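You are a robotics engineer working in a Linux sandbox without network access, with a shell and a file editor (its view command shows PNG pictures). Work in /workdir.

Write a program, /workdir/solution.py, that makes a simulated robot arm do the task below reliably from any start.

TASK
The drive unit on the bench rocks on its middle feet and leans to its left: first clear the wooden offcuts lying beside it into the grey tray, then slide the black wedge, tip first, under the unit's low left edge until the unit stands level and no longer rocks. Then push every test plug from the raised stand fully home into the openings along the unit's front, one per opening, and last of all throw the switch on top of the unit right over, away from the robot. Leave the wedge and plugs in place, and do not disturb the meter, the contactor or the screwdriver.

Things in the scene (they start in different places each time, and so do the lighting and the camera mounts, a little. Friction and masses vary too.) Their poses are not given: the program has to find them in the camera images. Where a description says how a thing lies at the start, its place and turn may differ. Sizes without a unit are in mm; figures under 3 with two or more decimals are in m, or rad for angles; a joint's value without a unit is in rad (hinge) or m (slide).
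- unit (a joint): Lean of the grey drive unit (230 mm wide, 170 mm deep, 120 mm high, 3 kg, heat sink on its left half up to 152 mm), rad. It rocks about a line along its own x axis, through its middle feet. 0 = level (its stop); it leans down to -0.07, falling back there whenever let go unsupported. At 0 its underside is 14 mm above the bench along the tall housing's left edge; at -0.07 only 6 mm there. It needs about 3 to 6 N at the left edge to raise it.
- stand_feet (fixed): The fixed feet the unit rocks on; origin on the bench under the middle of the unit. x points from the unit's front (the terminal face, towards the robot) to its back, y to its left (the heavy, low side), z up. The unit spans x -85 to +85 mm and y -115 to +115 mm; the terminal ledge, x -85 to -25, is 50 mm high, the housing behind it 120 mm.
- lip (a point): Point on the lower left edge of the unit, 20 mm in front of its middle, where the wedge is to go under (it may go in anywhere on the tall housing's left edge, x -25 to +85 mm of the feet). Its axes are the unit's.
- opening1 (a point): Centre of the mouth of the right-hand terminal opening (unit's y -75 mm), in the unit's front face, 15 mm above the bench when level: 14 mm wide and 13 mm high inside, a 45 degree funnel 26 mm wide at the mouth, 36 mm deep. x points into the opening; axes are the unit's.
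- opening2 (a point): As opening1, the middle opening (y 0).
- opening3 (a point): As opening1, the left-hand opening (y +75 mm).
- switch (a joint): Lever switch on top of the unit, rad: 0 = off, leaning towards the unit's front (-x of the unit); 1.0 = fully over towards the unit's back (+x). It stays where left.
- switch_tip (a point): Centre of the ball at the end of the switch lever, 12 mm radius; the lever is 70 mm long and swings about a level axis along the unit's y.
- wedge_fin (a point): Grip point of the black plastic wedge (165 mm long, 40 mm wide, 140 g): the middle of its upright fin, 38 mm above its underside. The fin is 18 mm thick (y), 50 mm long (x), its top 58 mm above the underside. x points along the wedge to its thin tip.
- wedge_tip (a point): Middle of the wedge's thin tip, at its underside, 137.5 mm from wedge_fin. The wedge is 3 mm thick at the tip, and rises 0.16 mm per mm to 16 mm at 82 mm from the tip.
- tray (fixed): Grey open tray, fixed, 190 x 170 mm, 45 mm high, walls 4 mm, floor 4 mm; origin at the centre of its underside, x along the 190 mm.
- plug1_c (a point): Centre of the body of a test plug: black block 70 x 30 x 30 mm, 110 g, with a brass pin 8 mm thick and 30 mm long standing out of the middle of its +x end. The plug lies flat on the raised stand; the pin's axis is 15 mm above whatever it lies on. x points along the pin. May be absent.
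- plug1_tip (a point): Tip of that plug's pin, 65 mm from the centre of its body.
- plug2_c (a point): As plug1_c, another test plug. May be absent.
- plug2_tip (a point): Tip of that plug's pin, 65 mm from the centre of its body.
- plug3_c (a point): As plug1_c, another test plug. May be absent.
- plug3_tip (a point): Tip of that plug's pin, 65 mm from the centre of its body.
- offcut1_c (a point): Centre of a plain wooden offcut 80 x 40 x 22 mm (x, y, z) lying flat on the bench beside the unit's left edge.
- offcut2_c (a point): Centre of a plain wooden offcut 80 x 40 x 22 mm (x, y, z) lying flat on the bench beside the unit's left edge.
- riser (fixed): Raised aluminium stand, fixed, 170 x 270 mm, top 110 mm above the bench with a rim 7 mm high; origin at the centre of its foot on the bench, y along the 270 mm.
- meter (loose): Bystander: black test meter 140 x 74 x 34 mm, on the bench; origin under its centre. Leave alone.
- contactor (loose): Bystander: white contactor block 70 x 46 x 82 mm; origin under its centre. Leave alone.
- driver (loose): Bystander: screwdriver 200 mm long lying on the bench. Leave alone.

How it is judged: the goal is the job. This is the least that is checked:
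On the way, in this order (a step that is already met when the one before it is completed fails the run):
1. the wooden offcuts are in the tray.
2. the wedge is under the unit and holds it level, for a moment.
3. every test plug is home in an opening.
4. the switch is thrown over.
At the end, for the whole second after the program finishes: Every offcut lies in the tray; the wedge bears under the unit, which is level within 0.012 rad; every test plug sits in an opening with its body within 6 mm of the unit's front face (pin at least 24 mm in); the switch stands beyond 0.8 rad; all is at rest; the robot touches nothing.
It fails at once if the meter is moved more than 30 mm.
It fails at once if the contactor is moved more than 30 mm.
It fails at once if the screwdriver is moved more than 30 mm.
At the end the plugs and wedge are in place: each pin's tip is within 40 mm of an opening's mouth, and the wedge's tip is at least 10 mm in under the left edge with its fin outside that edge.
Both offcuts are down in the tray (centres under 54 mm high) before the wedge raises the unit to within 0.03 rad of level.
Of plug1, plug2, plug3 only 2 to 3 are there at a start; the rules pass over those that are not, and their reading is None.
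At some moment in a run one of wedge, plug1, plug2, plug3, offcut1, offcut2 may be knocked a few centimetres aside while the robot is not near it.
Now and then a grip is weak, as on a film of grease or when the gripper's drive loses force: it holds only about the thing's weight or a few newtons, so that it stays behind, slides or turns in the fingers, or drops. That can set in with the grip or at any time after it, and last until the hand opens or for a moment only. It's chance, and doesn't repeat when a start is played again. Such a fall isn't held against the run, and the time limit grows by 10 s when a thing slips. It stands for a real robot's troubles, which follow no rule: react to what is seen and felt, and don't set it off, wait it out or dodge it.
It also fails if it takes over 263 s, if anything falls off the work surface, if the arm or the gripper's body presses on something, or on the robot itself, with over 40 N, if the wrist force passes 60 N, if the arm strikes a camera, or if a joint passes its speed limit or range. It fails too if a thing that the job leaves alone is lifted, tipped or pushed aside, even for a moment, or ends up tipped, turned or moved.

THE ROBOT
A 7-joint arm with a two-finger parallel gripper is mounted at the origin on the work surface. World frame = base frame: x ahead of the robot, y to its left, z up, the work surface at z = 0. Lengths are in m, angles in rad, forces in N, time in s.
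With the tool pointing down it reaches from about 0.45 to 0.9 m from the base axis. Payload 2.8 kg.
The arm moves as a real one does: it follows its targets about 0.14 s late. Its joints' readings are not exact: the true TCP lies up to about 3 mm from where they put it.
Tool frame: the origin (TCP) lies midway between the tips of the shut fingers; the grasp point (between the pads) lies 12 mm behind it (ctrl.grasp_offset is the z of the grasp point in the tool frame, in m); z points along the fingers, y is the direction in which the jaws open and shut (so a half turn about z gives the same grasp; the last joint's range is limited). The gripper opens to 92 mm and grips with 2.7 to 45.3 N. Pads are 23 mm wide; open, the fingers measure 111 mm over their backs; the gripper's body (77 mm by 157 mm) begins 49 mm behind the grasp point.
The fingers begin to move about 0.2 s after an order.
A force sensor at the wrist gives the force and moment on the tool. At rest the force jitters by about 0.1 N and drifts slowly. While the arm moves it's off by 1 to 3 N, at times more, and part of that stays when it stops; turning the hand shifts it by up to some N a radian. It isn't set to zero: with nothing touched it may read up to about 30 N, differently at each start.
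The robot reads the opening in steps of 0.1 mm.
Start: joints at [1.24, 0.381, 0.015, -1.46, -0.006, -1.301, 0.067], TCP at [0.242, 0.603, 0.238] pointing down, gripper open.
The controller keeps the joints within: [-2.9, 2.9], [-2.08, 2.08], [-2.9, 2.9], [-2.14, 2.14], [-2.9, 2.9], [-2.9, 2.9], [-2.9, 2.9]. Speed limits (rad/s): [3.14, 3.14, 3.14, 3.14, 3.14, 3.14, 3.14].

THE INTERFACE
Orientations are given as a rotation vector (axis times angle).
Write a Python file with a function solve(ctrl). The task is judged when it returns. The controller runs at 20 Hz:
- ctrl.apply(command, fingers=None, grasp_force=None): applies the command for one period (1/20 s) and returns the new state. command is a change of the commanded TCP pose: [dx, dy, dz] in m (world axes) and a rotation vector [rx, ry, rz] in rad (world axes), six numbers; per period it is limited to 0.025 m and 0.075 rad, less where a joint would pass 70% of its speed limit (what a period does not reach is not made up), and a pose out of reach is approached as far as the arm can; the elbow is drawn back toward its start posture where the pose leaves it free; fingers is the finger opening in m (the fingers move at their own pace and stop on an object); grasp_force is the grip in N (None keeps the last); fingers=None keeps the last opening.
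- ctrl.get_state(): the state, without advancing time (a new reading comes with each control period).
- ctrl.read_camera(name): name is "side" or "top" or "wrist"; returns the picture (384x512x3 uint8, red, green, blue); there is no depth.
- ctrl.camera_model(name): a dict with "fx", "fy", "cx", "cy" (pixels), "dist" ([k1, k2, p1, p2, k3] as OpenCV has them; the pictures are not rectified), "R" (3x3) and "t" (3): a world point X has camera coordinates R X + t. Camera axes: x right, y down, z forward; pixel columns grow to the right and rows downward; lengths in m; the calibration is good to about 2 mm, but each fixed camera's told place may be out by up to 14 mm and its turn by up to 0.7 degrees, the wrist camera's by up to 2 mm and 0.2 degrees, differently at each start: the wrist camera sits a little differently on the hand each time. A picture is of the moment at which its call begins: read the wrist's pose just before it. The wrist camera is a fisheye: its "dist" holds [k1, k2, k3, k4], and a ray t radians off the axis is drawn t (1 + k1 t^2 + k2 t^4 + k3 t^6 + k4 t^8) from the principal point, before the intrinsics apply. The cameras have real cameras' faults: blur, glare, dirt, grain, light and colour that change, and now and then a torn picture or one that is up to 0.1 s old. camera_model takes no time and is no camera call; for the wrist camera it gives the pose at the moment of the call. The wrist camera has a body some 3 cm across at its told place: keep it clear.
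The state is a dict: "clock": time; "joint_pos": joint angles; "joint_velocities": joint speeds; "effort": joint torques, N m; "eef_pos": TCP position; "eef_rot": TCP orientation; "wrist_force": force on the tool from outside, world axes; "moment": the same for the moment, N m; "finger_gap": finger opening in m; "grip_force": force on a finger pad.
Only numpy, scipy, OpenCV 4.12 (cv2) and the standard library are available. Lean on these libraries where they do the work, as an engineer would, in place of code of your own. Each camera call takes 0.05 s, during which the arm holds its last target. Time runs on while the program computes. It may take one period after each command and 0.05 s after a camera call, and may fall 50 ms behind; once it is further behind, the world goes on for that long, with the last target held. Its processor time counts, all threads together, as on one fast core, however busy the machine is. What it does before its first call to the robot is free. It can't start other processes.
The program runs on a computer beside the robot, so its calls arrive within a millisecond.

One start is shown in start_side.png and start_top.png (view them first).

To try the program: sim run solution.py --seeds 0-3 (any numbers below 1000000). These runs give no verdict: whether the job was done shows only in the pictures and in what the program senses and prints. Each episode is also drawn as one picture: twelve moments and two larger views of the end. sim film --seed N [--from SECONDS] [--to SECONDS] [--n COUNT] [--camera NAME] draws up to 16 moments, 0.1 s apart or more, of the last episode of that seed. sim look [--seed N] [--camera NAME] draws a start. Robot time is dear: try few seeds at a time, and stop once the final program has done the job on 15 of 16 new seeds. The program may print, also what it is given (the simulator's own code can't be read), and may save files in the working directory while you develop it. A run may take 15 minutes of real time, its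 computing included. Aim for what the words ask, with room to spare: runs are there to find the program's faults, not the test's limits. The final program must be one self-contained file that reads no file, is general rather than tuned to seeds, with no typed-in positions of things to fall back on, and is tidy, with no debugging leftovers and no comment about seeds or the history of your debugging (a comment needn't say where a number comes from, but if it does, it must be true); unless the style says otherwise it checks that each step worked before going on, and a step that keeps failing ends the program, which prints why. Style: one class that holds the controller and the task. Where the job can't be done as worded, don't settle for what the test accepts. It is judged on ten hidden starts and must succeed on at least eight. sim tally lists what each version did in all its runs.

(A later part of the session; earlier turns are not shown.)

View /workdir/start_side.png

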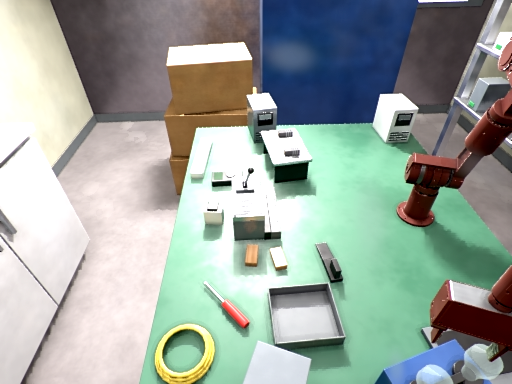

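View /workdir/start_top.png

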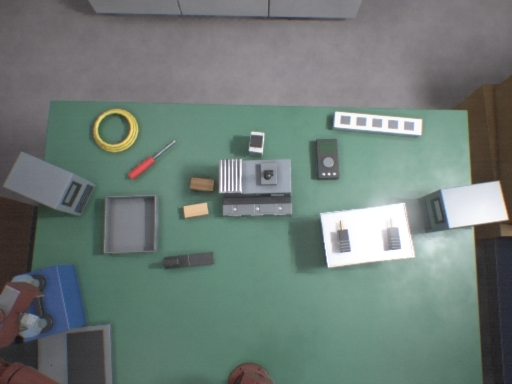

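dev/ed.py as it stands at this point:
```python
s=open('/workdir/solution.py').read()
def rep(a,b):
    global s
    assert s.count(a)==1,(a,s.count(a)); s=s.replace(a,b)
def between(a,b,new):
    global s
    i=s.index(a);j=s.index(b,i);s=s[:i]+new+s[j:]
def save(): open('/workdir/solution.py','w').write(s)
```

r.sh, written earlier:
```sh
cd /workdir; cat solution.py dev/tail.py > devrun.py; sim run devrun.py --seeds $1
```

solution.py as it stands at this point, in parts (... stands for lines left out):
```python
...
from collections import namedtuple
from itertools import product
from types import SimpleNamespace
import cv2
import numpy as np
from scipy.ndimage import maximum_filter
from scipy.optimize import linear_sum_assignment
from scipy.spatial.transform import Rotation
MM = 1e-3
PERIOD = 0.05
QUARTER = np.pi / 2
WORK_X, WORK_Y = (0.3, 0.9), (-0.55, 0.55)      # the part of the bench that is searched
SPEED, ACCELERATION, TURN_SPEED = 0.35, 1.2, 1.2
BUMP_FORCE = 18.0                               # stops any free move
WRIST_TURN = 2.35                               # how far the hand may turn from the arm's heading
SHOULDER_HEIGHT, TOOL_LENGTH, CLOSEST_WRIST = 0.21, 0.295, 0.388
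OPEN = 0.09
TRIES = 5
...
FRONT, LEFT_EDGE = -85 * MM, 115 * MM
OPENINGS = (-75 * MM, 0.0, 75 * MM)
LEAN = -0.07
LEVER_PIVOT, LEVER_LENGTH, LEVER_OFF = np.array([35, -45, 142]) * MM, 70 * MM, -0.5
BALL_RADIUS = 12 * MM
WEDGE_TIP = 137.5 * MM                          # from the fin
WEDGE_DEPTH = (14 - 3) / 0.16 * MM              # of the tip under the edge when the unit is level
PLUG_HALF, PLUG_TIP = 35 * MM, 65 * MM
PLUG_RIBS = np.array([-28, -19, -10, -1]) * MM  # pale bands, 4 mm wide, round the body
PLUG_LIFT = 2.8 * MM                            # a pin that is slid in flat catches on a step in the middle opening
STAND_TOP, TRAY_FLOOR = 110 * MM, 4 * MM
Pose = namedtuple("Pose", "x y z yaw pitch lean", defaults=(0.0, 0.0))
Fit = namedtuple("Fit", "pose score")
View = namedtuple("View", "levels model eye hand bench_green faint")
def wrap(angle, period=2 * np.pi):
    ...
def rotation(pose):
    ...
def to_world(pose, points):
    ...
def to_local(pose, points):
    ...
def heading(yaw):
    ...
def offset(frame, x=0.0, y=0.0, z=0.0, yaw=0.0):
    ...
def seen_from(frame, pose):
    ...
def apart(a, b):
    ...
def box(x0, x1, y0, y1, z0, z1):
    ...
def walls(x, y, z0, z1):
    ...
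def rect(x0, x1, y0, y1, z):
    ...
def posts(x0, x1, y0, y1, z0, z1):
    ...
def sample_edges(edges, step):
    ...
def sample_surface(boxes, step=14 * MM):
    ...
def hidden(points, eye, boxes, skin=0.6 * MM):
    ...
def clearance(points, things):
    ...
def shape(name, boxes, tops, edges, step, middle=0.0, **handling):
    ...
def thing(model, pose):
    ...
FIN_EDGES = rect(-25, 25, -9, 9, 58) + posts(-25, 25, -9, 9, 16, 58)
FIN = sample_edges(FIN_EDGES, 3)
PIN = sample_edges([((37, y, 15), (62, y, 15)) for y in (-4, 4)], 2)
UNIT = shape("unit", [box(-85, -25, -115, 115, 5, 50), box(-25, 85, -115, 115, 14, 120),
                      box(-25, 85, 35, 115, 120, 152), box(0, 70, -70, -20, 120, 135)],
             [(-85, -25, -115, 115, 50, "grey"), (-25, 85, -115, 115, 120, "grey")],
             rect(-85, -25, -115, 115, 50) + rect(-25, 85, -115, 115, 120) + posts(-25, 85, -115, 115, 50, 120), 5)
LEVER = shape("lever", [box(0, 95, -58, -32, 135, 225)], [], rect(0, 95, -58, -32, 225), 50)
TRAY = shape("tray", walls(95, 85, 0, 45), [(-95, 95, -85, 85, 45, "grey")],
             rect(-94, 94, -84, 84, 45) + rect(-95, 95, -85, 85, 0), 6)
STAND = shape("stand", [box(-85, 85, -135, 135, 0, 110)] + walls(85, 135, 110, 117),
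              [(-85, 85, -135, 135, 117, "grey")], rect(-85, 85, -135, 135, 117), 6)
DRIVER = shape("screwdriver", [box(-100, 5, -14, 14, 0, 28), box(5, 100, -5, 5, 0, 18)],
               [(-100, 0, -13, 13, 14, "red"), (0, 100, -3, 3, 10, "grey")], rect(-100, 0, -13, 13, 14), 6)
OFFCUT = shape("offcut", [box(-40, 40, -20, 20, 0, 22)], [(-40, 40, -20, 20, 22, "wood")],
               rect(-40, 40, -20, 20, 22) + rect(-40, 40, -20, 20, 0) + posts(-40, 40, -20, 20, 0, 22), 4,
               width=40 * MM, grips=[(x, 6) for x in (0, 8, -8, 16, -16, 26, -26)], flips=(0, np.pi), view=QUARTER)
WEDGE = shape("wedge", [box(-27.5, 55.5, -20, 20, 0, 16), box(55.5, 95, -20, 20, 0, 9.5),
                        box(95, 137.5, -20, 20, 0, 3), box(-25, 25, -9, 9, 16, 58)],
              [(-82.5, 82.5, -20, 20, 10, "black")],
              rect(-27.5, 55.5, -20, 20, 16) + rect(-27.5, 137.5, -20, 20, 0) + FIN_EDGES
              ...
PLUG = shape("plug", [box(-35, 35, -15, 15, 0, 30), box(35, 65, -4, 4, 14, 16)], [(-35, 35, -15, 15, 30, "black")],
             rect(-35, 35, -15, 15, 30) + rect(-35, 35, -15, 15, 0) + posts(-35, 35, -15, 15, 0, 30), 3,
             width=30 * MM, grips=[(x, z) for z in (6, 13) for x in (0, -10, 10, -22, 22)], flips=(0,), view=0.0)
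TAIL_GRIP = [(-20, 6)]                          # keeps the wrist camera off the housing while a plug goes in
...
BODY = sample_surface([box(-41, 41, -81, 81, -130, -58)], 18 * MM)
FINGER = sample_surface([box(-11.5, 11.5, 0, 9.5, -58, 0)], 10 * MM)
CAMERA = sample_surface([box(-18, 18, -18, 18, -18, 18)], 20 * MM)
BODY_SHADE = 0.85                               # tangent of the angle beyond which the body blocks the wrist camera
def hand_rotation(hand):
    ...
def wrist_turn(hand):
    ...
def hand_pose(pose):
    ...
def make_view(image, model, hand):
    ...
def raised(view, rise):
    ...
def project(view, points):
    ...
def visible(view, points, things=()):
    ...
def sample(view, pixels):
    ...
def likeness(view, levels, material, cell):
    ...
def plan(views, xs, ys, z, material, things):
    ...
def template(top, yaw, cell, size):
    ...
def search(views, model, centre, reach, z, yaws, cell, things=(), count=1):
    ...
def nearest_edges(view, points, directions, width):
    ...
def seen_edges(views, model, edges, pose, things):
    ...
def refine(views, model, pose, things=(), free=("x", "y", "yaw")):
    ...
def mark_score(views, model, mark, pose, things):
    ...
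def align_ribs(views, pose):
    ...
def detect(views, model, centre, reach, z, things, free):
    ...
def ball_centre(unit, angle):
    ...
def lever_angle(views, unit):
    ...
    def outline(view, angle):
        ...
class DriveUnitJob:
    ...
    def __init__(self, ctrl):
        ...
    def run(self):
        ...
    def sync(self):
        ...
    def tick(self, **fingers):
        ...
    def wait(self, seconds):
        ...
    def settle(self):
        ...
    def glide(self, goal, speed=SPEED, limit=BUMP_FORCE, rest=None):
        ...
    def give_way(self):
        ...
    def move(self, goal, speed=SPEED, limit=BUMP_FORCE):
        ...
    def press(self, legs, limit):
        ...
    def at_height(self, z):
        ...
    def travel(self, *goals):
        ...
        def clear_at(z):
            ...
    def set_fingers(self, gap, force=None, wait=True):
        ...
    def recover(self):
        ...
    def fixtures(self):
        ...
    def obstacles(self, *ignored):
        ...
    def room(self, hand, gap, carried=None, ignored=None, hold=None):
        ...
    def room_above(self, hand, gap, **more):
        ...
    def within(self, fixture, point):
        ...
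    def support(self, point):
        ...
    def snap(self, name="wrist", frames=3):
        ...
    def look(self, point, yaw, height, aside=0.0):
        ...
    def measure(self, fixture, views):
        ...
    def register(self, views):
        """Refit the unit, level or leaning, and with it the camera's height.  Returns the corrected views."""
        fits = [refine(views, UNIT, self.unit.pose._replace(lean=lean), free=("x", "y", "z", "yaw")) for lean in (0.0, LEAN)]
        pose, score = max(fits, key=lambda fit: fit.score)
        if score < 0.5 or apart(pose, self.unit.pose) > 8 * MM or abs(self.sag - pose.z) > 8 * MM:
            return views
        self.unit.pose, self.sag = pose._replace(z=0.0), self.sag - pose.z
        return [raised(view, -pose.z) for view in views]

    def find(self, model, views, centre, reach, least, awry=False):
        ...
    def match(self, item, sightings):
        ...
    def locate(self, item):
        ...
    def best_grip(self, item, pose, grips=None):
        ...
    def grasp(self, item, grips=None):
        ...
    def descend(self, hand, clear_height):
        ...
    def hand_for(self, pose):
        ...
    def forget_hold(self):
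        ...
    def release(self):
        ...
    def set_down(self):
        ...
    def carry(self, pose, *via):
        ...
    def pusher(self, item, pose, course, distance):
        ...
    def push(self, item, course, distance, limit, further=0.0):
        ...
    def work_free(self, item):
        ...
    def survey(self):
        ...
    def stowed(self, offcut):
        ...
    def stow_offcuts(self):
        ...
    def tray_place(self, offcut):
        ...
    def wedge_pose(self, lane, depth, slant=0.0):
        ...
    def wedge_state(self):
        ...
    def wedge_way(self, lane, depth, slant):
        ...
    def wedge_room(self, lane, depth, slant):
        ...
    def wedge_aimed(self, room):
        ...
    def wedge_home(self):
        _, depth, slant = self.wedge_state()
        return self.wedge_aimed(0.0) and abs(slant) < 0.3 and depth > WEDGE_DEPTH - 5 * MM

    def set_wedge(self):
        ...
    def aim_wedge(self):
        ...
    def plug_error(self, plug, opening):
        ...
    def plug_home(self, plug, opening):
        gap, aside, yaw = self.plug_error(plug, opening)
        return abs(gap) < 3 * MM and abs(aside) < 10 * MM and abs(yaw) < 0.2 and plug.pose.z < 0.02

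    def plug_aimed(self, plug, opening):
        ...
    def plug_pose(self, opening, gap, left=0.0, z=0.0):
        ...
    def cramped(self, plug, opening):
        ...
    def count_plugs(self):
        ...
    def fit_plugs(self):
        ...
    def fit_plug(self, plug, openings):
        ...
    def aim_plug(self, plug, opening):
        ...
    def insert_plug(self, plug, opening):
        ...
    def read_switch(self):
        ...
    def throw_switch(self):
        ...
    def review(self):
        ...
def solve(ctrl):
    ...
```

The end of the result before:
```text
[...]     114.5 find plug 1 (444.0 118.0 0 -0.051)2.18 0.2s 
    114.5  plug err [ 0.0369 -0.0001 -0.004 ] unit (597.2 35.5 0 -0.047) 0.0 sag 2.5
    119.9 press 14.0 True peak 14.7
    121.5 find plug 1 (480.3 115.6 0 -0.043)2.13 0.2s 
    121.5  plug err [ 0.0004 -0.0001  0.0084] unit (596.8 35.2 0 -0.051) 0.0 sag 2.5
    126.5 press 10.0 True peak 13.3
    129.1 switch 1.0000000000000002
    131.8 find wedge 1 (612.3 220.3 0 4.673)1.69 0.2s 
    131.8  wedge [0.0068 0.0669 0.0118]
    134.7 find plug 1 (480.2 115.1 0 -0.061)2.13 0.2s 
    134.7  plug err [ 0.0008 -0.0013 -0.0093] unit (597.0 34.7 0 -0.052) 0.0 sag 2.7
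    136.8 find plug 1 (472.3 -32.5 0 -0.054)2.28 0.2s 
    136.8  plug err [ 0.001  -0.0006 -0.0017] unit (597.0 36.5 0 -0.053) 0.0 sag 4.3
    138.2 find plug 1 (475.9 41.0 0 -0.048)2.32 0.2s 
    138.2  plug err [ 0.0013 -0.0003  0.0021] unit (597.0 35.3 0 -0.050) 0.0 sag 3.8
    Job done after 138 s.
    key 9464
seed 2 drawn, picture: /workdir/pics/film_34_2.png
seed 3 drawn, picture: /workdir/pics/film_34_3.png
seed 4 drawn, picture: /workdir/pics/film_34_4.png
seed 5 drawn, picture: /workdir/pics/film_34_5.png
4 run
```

```bash
cd /workdir/dev; python3 - <<'E'
from ed import *
rep("depth > WEDGE_DEPTH - 5 * MM","depth > WEDGE_DEPTH - 6.5 * MM")
rep("abs(gap) < 3 * MM","abs(gap) < 3.6 * MM")
rep("abs(self.sag - pose.z) > 8 * MM","abs(self.sag - pose.z) > 10 * MM")
save()
E
cat > /workdir/f.sh <<'E'
grep -v "find [a-z]* 1 (\|press 4.0 True peak [01]\?[0-9]\.\|meas tray\|drawn" | sed 's/peaks.*: {/{/; s/ unit (.*) 0.0 sag/ sag/'
E
sh ../r.sh 6-8,13 | sh ../f.sh
```

```text
seed 6: ran (134.06 s, 8.16 s of it while the program computed)
  {'wrist_N': 19.18, 'joint_speed': 0.59}
  printed:
      9.3 meas unit (587.9 -32.7 0 -0.024)
      9.3 find wedge 3 (429.7 295.0 0 4.845)1.69 0.7s 
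      9.3 find offcut 3 (618.9 169.8 0 1.422)2.45 (526.5 166.9 0 1.735)2.35 0.3s 
     34.3  wedge [ 0.0027 -0.1368  0.5598]
     42.9  wedge [ 0.0101 -0.0141 -0.0018]
     49.9 press 18.0 True peak 18.9
     52.0  wedge [ 0.0124  0.0669 -0.0031]
     56.3 meas stand (493.0 -361.3 0 -0.147)
     56.3 find plug 2 (477.1 -440.2 110 5.994)2.05 (469.1 -358.0 110 6.154)1.99 (479.0 -275.6 110 6.106)1.80 0.8s 
     67.6  plug err [ 0.0382 -0.0035  0.002 ] sag 1.9
     73.0 press 14.0 True peak 14.1
     74.6  plug err [ 0.0009 -0.0012  0.0117] sag 1.2
     87.2  plug err [ 0.0385  0.0006 -0.0005] sag 1.6
     92.5 press 14.0 True peak 15.7
     94.1  plug err [0.0022 0.0002 0.0088] sag 1.7
    107.9  plug err [0.0377 0.0003 0.0041] sag 1.3
    113.2 press 14.0 True peak 14.9
    114.8  plug err [ 0.0011 -0.0003  0.0039] sag 0.5
    120.0 press 10.0 True peak 13.8
    122.6 switch 1.0000000000000002
    125.2 find wedge 1  0.2s 
    126.4 find wedge 2 (605.8 152.6 0 4.702)1.42 0.5s 
    126.4  wedge [0.013  0.068  0.0164]
    129.5  plug err [ 0.0008 -0.0011 -0.0019] sag 0.4
    131.0  plug err [0.0017 0.0003 0.0058] sag 1.8
    132.5  plug err [ 0.0009 -0.0019  0.0072] sag 1.1
    Job done after 132 s.
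    key 78296
seed 7: ran (134.76 s, 8.16 s of it while the program computed)
  {'wrist_N': 19.04, 'joint_speed': 0.39}
  printed:
      9.4 meas unit (635.5 34.1 0 -0.059)
      9.4 find wedge 3 (424.8 193.6 0 4.749)1.69 (483.1 494.3 0 4.687)1.46 0.7s 
      9.4 find offcut 3 (579.2 233.2 0 1.347)2.45 (677.4 225.6 0 1.250)2.34 0.3s 
     35.0  wedge [-0.2163  0.102   0.1184]
     44.8  wedge [-0.0023 -0.0292  0.6018]
     53.0 press 18.0 True peak 18.9
     55.2  wedge [-0.0023  0.0671  0.013 ]
     59.5 meas stand (542.5 -301.1 0 0.123)
     59.5 find plug 2 (540.9 -379.1 110 -0.003)2.09 (516.6 -220.6 110 0.126)2.07 (507.6 -330.0 110 -0.055)1.95 0.7s 
     70.2  plug err [ 0.0389 -0.0043 -0.0069] sag 4.5
     75.7 press 14.0 True peak 14.2
     77.3  plug err [0.0019 0.0011 0.0109] sag 3.7
     89.1  plug err [0.0379 0.003  0.0005] sag 3.9
     94.5 press 14.0 True peak 15.5
     96.1  plug err [0.002  0.0008 0.0213] sag 3.0
    109.0  plug err [ 0.0365  0.0023 -0.0084] sag 2.9
    114.5 press 14.0 True peak 14.5
    116.1  plug err [ 0.0005 -0.0012 -0.0099] sag 2.1
    121.0 press 10.0 True peak 12.3
    123.5 switch 0.9800000000000003
    126.3 find wedge 1  0.2s 
    127.5 find wedge 2 (643.6 217.5 0 4.669)1.33 0.5s 
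    127.5  wedge [-0.0025  0.0696  0.0131]
    130.5  plug err [0.0012 0.001  0.0174] sag 2.3
    132.0  plug err [-0.0028  0.003   0.0448] unit (634.7 35.7 0 -0.082) -0.07 sag -1.5
    133.2  plug err [ 0.0019 -0.0011 -0.002 ] sag 3.0
    Job done after 133 s.
    key 11703
seed 8: ran (138.78 s, 7.78 s of it while the program computed)
  {'wrist_N': 19.07, 'joint_speed': 0.61}
  printed:
      9.2 meas unit (562.1 -12.1 0 0.074)
      9.2 find wedge 3 (392.8 208.5 0 4.889)2.00 (328.2 353.4 0 6.166)1.51 0.7s 
      9.2 find offcut 3 (482.2 179.3 0 1.558)2.47 (568.5 188.5 0 1.748)2.41 0.3s 
     33.8  wedge [-0.1395  0.018   0.1121]
     43.7  wedge [ 0.0093 -0.0168  0.0041]
     50.8 press 18.0 True peak 18.9
     52.9  wedge [0.0103 0.0655 0.0108]
     57.4 meas stand (499.4 -379.4 0 -0.036)
     57.4 find plug 2 (484.3 -299.3 110 6.225)2.20 (484.8 -457.6 110 6.112)2.15 (480.4 -380.0 110 6.120)2.00 0.8s 
     68.9  plug err [ 0.0376 -0.005   0.0022] sag 3.1
     74.7 press 14.0 True peak 14.3
     76.3  plug err [0.0008 0.0004 0.0125] sag 2.4
     90.4  plug err [ 0.0377  0.001  -0.007 ] sag 2.7
     95.8 press 14.0 True peak 14.2
     97.5  plug err [0.0014 0.0011 0.0077] sag 2.2
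    112.7  plug err [ 0.0385  0.0017 -0.005 ] sag 2.1
    118.4 press 14.0 True peak 14.4
    120.0  plug err [-0.0002 -0.0014 -0.0087] sag 0.8
    125.3 press 10.0 True peak 12.9
    128.0 switch 1.02
    130.6  wedge [0.0097 0.0695 0.0166]
    133.8  plug err [ 0.0006 -0.0011 -0.001 ] sag 2.4
    135.8  plug err [-0.0002 -0.0017 -0.0083] sag 0.5
    137.2  plug err [0.0012 0.0005 0.0021] sag 1.9
    Job done after 137 s.
    key 99090
seed 13: ran (138.42 s, 7.62 s of it while the program computed)
  {'wrist_N': 18.06, 'joint_speed': 0.45}
  printed:
      9.4 meas unit (621.5 -51.8 0 -0.053)
      9.4 find wedge 3 (459.4 155.8 0 4.472)2.18 0.7s 
      9.4 find offcut 3 (660.0 139.4 0 1.432)2.39 (560.9 156.3 0 1.531)2.28 0.3s 
     35.4  wedge [-0.1884  0.0492 -0.1836]
     44.7  wedge [ 0.0111 -0.0154  0.0014]
     51.7 press 18.0 True peak 18.2
     53.9  wedge [0.0135 0.0671 0.0081]
     58.1 meas stand (517.8 -332.6 0 0.275)
     58.1 find plug 2 (517.1 -332.5 110 0.487)2.28 (534.7 -411.3 110 0.392)2.24 (467.2 -262.8 110 0.132)2.12 0.8s 
     68.9  plug err [0.0545 0.0016 0.0076] sag 3.5
     68.9 PUSH plug [-5.4e-02  5.4e-02  1.4e+01  8.0e-03]
     78.1 press 14.0 True peak 14.8
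     81.0  plug err [ 0.0016  0.0016 -0.0126] sag 3.2
     93.3  plug err [ 0.0362  0.0001 -0.0056] sag 2.5
     98.6 press 14.0 True peak 15.1
    100.2  plug err [0.0021 0.0004 0.0034] sag 2.8
    113.2  plug err [ 0.0352 -0.002  -0.0103] sag 1.0
    119.0 press 14.0 True peak 15.3
    120.6  plug err [-0.0009 -0.0013 -0.0067] sag 0.6
    125.7 press 10.0 True peak 13.1
    128.3 switch 1.0000000000000002
    131.1  wedge [0.0153 0.0683 0.0014]
    133.9  plug err [ 0.001  -0.0013 -0.0059] sag 1.5
    135.4  plug err [-0.0006 -0.0009 -0.0032] sag 1.0
    136.8  plug err [ 0.0012  0.0016 -0.0125] sag 2.3
    Job done after 137 s.
    key 89303
4 run
```

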